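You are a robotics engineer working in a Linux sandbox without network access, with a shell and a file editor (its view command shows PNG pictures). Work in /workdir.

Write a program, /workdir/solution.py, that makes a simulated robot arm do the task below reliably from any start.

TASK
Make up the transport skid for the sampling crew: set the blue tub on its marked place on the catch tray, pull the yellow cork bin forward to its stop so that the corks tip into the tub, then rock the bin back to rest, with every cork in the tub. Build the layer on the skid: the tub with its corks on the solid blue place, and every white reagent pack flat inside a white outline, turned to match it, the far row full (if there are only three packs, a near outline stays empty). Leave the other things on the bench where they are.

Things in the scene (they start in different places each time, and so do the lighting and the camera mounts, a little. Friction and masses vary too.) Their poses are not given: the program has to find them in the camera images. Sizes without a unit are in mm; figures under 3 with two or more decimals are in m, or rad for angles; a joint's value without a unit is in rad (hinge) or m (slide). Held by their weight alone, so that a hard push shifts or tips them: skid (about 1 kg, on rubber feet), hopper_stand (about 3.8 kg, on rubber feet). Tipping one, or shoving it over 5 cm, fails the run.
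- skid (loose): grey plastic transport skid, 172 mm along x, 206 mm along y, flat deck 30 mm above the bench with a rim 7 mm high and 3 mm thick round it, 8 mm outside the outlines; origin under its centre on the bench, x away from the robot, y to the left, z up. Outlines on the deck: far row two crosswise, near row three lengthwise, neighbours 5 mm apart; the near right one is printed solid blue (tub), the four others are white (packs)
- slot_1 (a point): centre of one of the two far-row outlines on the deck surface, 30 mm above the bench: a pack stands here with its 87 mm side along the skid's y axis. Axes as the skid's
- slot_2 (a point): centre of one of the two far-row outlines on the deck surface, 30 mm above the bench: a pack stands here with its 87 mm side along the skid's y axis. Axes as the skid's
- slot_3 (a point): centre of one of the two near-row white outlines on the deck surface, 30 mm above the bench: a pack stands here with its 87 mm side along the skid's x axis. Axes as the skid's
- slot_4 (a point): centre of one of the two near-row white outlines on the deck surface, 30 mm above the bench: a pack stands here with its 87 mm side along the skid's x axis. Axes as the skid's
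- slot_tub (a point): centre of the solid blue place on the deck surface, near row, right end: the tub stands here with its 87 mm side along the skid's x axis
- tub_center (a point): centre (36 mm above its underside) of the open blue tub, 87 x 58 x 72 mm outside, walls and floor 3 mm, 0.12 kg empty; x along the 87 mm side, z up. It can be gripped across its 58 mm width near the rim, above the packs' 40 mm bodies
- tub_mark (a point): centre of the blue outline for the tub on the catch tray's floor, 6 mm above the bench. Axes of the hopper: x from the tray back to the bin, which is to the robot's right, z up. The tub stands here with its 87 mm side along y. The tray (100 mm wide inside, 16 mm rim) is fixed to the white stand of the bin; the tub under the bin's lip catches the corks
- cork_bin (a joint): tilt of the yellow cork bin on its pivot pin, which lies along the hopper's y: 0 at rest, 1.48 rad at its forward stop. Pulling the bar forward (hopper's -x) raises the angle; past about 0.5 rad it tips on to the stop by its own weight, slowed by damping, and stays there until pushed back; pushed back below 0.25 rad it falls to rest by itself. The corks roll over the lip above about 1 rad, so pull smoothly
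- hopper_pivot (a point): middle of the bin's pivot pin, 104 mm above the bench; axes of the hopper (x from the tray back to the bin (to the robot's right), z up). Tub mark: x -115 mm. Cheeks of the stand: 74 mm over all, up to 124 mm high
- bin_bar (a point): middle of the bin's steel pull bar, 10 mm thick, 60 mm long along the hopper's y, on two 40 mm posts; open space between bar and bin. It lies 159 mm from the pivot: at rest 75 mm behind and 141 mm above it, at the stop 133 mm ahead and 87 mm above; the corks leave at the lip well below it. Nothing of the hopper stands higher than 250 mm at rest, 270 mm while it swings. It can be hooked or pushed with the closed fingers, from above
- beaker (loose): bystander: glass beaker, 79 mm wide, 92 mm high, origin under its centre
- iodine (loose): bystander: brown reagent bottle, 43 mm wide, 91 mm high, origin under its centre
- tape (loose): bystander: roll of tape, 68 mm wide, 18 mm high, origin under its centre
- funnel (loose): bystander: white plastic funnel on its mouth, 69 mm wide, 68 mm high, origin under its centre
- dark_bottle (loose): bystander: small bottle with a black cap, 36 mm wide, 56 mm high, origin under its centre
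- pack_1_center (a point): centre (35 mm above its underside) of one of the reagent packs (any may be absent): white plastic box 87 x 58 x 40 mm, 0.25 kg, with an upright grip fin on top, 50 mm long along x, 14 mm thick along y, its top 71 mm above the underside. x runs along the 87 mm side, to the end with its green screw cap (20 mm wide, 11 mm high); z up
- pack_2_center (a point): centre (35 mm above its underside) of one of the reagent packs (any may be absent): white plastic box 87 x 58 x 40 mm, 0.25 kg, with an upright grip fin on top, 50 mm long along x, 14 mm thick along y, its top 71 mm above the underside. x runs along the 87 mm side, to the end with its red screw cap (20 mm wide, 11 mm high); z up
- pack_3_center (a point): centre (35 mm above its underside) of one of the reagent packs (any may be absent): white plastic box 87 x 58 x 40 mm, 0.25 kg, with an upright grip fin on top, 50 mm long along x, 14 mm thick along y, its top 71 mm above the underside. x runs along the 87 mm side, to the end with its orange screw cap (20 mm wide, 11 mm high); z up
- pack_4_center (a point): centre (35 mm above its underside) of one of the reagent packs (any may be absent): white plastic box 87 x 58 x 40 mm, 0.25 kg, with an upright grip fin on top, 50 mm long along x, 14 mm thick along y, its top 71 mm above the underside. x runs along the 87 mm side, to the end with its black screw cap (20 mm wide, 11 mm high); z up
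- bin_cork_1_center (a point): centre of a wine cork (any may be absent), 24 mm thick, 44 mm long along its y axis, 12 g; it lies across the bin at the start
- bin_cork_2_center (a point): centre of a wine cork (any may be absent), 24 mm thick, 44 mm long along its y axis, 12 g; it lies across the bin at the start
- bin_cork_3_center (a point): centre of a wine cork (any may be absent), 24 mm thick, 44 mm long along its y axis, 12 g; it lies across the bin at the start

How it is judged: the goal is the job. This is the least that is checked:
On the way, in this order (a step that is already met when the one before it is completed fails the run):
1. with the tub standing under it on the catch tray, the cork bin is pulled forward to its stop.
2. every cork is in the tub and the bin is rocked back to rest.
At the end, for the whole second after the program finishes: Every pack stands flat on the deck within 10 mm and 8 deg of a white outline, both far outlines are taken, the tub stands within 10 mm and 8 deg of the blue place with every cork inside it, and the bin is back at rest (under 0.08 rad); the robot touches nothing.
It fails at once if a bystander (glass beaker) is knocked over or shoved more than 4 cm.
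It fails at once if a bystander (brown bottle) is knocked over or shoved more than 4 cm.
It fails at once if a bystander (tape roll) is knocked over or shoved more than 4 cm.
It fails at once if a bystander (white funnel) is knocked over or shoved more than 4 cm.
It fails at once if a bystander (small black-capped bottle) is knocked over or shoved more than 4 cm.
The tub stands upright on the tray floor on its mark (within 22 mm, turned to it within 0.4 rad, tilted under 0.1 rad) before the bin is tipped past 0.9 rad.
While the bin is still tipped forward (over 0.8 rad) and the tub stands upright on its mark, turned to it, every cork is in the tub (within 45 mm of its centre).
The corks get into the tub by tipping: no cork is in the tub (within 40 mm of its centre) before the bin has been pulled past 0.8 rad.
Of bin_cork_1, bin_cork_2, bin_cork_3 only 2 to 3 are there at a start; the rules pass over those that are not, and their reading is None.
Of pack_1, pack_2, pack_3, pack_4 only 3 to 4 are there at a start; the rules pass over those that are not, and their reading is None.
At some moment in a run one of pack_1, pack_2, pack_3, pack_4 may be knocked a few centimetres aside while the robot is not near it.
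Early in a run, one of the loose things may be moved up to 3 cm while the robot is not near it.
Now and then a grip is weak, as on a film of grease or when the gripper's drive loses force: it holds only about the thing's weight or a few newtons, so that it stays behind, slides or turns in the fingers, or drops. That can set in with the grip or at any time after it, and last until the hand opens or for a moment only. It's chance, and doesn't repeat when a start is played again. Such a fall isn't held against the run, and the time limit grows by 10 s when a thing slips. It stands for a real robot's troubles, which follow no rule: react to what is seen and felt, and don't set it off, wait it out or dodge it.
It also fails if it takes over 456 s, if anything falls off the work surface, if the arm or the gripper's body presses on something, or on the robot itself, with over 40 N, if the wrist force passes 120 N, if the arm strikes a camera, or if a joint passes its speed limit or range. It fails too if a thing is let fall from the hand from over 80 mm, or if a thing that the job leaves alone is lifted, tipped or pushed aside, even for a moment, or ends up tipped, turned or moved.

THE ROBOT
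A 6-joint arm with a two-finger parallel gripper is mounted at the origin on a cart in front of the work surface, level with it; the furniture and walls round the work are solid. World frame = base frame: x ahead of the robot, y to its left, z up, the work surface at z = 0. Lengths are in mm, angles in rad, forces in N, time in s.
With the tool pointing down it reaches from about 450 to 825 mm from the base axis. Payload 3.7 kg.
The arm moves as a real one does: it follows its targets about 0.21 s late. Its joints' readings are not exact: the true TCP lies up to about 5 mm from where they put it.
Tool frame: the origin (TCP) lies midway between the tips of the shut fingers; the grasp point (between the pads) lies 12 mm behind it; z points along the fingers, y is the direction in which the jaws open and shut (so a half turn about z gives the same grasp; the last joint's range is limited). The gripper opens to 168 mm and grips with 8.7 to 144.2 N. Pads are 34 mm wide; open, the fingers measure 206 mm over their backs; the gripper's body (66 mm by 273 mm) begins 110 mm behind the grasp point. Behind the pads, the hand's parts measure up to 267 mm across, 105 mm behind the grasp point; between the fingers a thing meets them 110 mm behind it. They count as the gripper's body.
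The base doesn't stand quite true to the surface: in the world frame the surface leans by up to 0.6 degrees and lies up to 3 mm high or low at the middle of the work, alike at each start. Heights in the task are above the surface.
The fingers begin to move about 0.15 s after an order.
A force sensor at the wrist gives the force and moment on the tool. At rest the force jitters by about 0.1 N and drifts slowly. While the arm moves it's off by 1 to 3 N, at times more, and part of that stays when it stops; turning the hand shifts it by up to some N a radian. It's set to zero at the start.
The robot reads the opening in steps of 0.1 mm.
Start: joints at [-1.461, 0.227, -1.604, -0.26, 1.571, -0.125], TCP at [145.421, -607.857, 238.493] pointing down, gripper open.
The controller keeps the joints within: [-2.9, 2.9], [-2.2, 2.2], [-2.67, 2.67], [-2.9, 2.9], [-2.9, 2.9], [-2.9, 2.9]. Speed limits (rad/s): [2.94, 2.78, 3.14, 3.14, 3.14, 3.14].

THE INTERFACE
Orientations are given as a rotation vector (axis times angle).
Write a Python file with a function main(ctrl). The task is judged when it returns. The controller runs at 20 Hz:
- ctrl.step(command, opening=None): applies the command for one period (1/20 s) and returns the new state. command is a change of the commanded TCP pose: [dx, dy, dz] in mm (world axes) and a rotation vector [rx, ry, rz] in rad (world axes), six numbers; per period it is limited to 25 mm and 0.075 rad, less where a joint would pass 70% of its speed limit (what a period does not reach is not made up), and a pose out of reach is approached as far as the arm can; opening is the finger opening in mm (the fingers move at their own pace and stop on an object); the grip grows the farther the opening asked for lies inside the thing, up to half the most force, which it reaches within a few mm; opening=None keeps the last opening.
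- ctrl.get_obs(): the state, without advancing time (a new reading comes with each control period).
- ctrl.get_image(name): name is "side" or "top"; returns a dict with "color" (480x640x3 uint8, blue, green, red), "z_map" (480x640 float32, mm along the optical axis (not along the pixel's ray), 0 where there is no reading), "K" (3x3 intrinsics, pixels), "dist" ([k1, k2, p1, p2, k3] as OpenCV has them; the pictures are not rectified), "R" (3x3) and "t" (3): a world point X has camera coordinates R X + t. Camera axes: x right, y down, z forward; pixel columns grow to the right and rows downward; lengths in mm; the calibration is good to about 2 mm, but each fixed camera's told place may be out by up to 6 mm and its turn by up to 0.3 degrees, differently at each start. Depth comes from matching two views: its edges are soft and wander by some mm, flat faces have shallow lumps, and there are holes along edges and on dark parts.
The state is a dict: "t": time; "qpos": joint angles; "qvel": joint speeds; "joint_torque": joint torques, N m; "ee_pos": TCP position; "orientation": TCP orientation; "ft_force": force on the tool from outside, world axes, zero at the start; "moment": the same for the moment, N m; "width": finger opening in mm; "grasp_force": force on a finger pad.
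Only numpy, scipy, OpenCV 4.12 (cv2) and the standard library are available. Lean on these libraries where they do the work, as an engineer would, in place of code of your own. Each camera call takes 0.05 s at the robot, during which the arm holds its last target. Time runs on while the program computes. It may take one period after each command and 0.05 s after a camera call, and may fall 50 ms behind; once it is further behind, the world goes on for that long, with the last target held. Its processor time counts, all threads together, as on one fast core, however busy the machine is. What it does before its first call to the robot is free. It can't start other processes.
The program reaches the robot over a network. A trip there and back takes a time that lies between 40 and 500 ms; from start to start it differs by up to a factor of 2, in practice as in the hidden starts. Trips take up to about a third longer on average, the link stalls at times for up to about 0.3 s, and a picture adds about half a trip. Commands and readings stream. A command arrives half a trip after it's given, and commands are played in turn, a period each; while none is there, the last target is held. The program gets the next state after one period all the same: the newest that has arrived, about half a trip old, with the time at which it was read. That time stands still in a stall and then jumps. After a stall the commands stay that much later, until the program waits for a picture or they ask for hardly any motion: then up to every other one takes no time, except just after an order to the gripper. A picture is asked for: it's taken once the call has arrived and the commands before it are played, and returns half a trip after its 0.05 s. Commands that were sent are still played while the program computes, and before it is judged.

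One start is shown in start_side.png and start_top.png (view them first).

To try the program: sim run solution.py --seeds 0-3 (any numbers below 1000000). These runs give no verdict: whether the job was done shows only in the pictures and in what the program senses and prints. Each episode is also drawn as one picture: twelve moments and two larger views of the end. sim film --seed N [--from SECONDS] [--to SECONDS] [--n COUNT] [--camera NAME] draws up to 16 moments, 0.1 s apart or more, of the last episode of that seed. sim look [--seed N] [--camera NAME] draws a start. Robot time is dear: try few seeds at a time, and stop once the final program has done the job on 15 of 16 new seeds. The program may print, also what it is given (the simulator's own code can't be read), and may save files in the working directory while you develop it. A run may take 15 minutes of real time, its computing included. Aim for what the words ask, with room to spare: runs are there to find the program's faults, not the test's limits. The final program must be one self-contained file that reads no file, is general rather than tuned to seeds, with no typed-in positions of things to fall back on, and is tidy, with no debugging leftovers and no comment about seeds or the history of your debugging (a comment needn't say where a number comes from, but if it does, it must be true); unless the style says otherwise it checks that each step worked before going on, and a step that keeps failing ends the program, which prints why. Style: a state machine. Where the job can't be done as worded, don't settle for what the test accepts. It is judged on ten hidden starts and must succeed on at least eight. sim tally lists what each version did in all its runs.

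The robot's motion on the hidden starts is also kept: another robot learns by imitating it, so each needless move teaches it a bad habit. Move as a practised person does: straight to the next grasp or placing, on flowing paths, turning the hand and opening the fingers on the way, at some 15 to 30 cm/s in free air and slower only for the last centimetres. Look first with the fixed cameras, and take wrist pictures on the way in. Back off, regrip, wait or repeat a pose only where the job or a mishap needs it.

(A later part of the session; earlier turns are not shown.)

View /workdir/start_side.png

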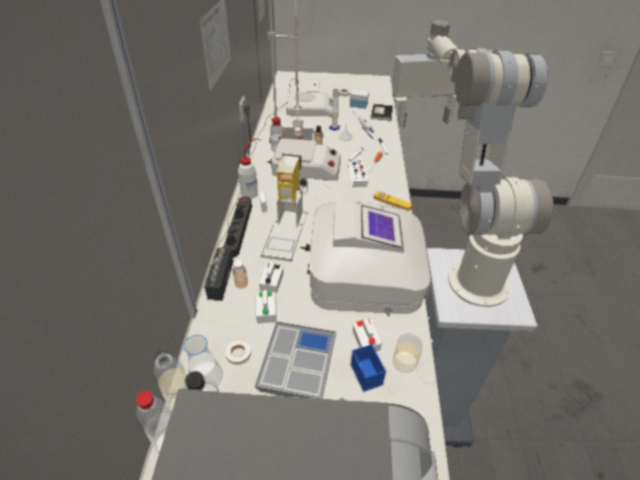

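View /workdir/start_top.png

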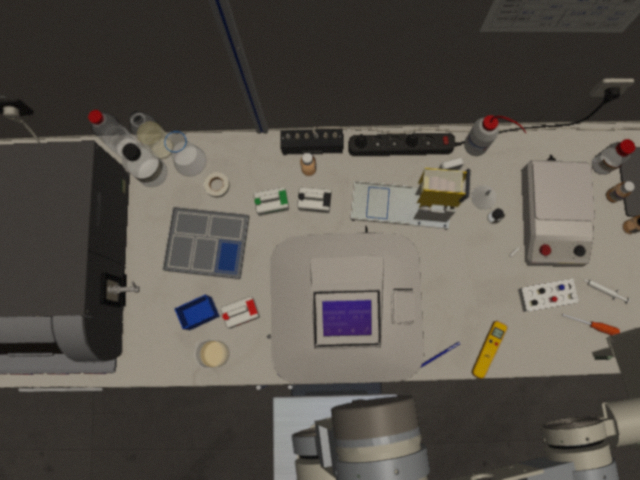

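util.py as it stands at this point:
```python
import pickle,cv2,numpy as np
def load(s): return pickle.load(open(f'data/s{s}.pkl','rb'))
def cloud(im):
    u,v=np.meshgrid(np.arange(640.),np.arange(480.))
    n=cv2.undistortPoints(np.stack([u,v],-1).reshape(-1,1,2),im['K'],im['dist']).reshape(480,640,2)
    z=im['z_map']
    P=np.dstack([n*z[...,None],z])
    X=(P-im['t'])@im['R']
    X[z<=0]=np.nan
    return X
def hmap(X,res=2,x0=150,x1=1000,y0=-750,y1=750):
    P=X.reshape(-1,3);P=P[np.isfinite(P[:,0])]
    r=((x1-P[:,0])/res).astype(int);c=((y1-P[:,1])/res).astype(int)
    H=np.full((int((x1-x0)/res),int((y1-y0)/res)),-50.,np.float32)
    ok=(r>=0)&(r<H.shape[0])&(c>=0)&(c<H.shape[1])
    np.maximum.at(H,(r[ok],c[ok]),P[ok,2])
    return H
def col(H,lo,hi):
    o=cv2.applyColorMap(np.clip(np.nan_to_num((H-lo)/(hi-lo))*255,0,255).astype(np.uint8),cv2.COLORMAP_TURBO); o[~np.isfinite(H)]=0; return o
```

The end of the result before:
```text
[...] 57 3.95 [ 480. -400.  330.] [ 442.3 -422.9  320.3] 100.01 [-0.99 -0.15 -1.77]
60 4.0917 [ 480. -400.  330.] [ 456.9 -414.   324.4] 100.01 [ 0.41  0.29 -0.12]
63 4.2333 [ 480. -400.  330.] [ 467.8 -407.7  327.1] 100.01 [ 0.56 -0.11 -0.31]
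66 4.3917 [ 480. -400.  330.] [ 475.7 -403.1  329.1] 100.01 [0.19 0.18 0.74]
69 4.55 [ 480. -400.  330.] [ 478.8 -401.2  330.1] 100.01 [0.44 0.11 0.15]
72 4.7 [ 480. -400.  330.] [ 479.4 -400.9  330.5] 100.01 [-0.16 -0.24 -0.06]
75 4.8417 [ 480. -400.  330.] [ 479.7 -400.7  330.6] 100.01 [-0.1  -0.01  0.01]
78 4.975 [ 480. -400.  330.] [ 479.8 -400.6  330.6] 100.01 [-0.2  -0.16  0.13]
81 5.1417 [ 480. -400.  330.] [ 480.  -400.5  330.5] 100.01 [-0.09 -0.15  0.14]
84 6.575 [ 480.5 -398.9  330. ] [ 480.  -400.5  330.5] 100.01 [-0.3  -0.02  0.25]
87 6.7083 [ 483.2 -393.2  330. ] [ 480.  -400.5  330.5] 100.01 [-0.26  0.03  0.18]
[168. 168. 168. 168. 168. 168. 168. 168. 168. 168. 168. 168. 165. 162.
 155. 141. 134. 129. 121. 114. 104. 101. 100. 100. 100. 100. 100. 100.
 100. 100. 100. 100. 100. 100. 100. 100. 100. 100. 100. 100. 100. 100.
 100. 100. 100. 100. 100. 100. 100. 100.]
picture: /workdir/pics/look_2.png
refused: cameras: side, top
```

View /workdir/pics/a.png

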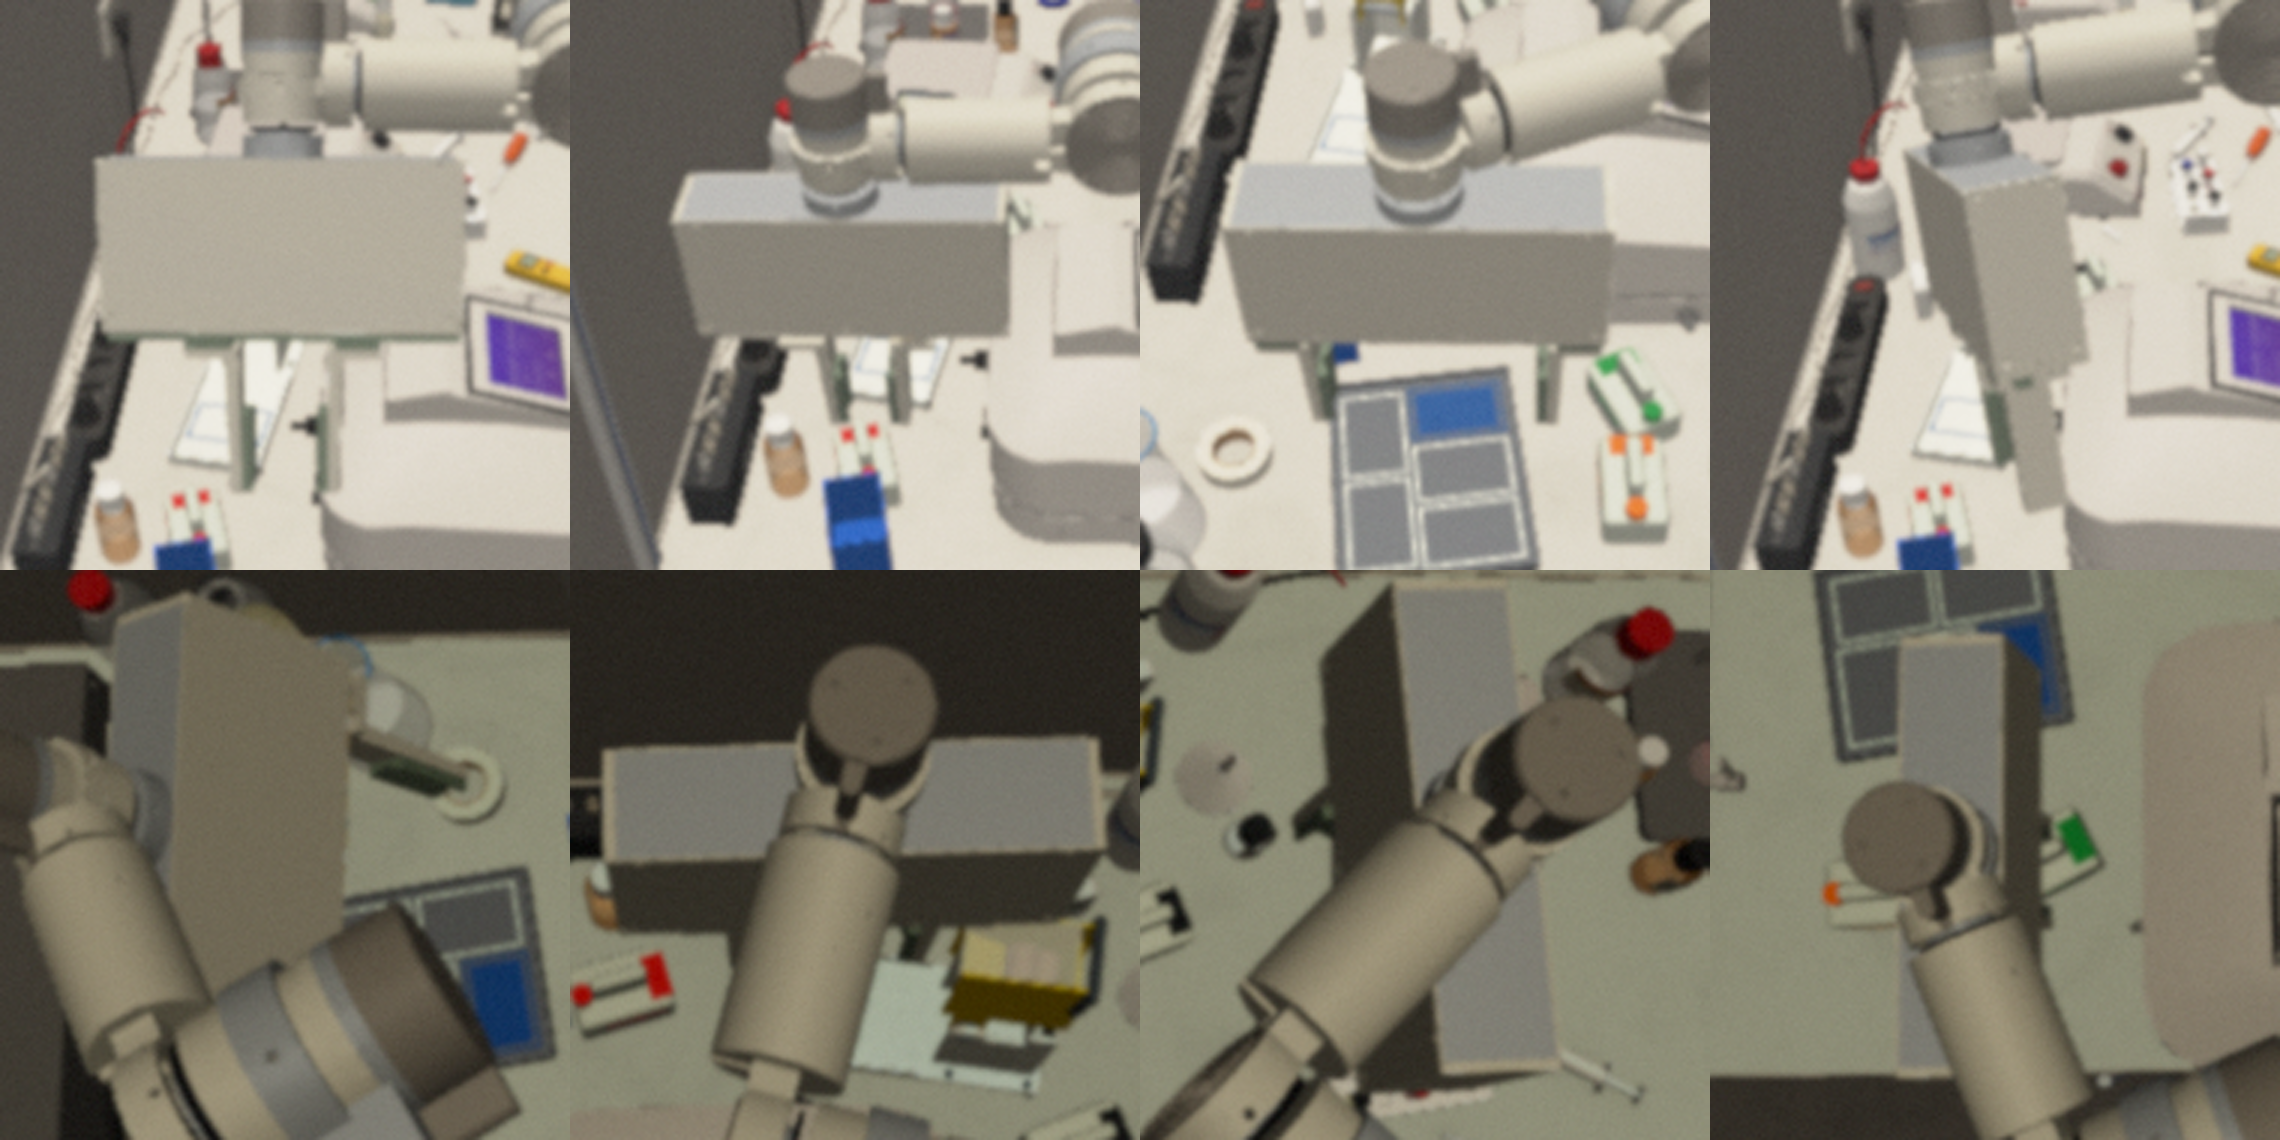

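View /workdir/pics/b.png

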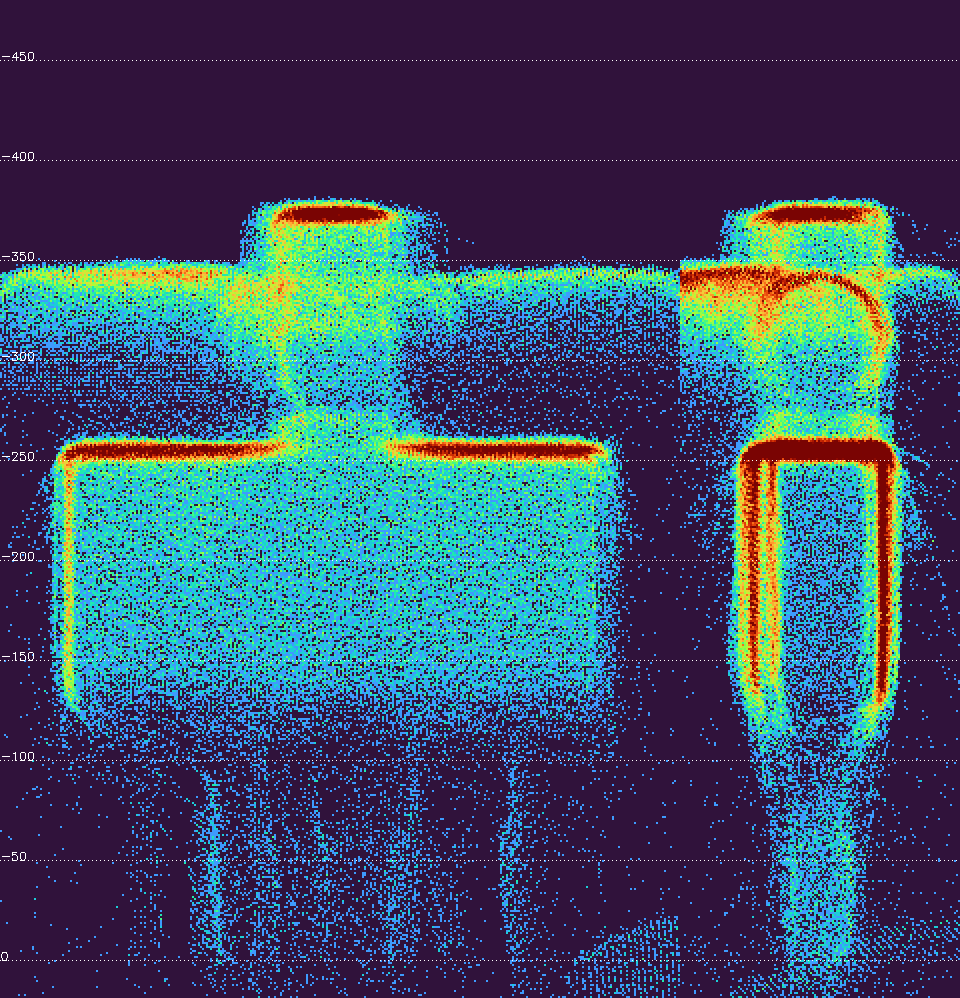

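```bash
cd /workdir; python3 -c "
import cv2;print(cv2.imread('pics/look_2.png').shape)"; cat >> util.py <<'E'
def proj(im,X): return cv2.projectPoints(np.asarray(X,float).reshape(-1,3),cv2.Rodrigues(im['R'])[0],im['t'],im['K'],im['dist'])[0].reshape(-1,2)
E
cat > v4.py <<'E'
from util import *
rows=[]
for s in (1,5,7):
    d=load(s);r=[]
    for n,X,w in (('top',[630,-240,160],100),('side',[630,-200,130],100),('top',[370,300,40],100),('side',[370,300,40],80)):
        im=d[n][0];c=np.mean([i['color'] for i in d[n]],0).astype(np.float32)
        p=cv2.getRectSubPix(c,(w,w),tuple(proj(im,X)[0].round()+.5))
        p=(p/p.max())**.7*255
        r.append(cv2.resize(p,(500,500),interpolation=cv2.INTER_LANCZOS4))
    rows.append(np.hstack(r))
    print([i['color'].mean() for i in d['top']],np.std(d['top'][0]['color'].astype(float)-d['top'][1]['color']))
cv2.imwrite('pics/a.png',np.clip(np.vstack(rows),0,255).astype(np.uint8))
E
python3 v4.py
```

View /workdir/pics/a.png

```text
(480, 640, 3)
[np.float64(78.94135633680555), np.float64(78.9410720486111), np.float64(78.94745659722223)] 2.320617304969664
[np.float64(78.72982313368055), np.float64(78.7303786892361), np.float64(78.73073567708333)] 2.360490610868197
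[np.float64(76.29811631944445), np.float64(76.30145724826389), np.float64(76.29919270833334)] 2.3704238427119737
```

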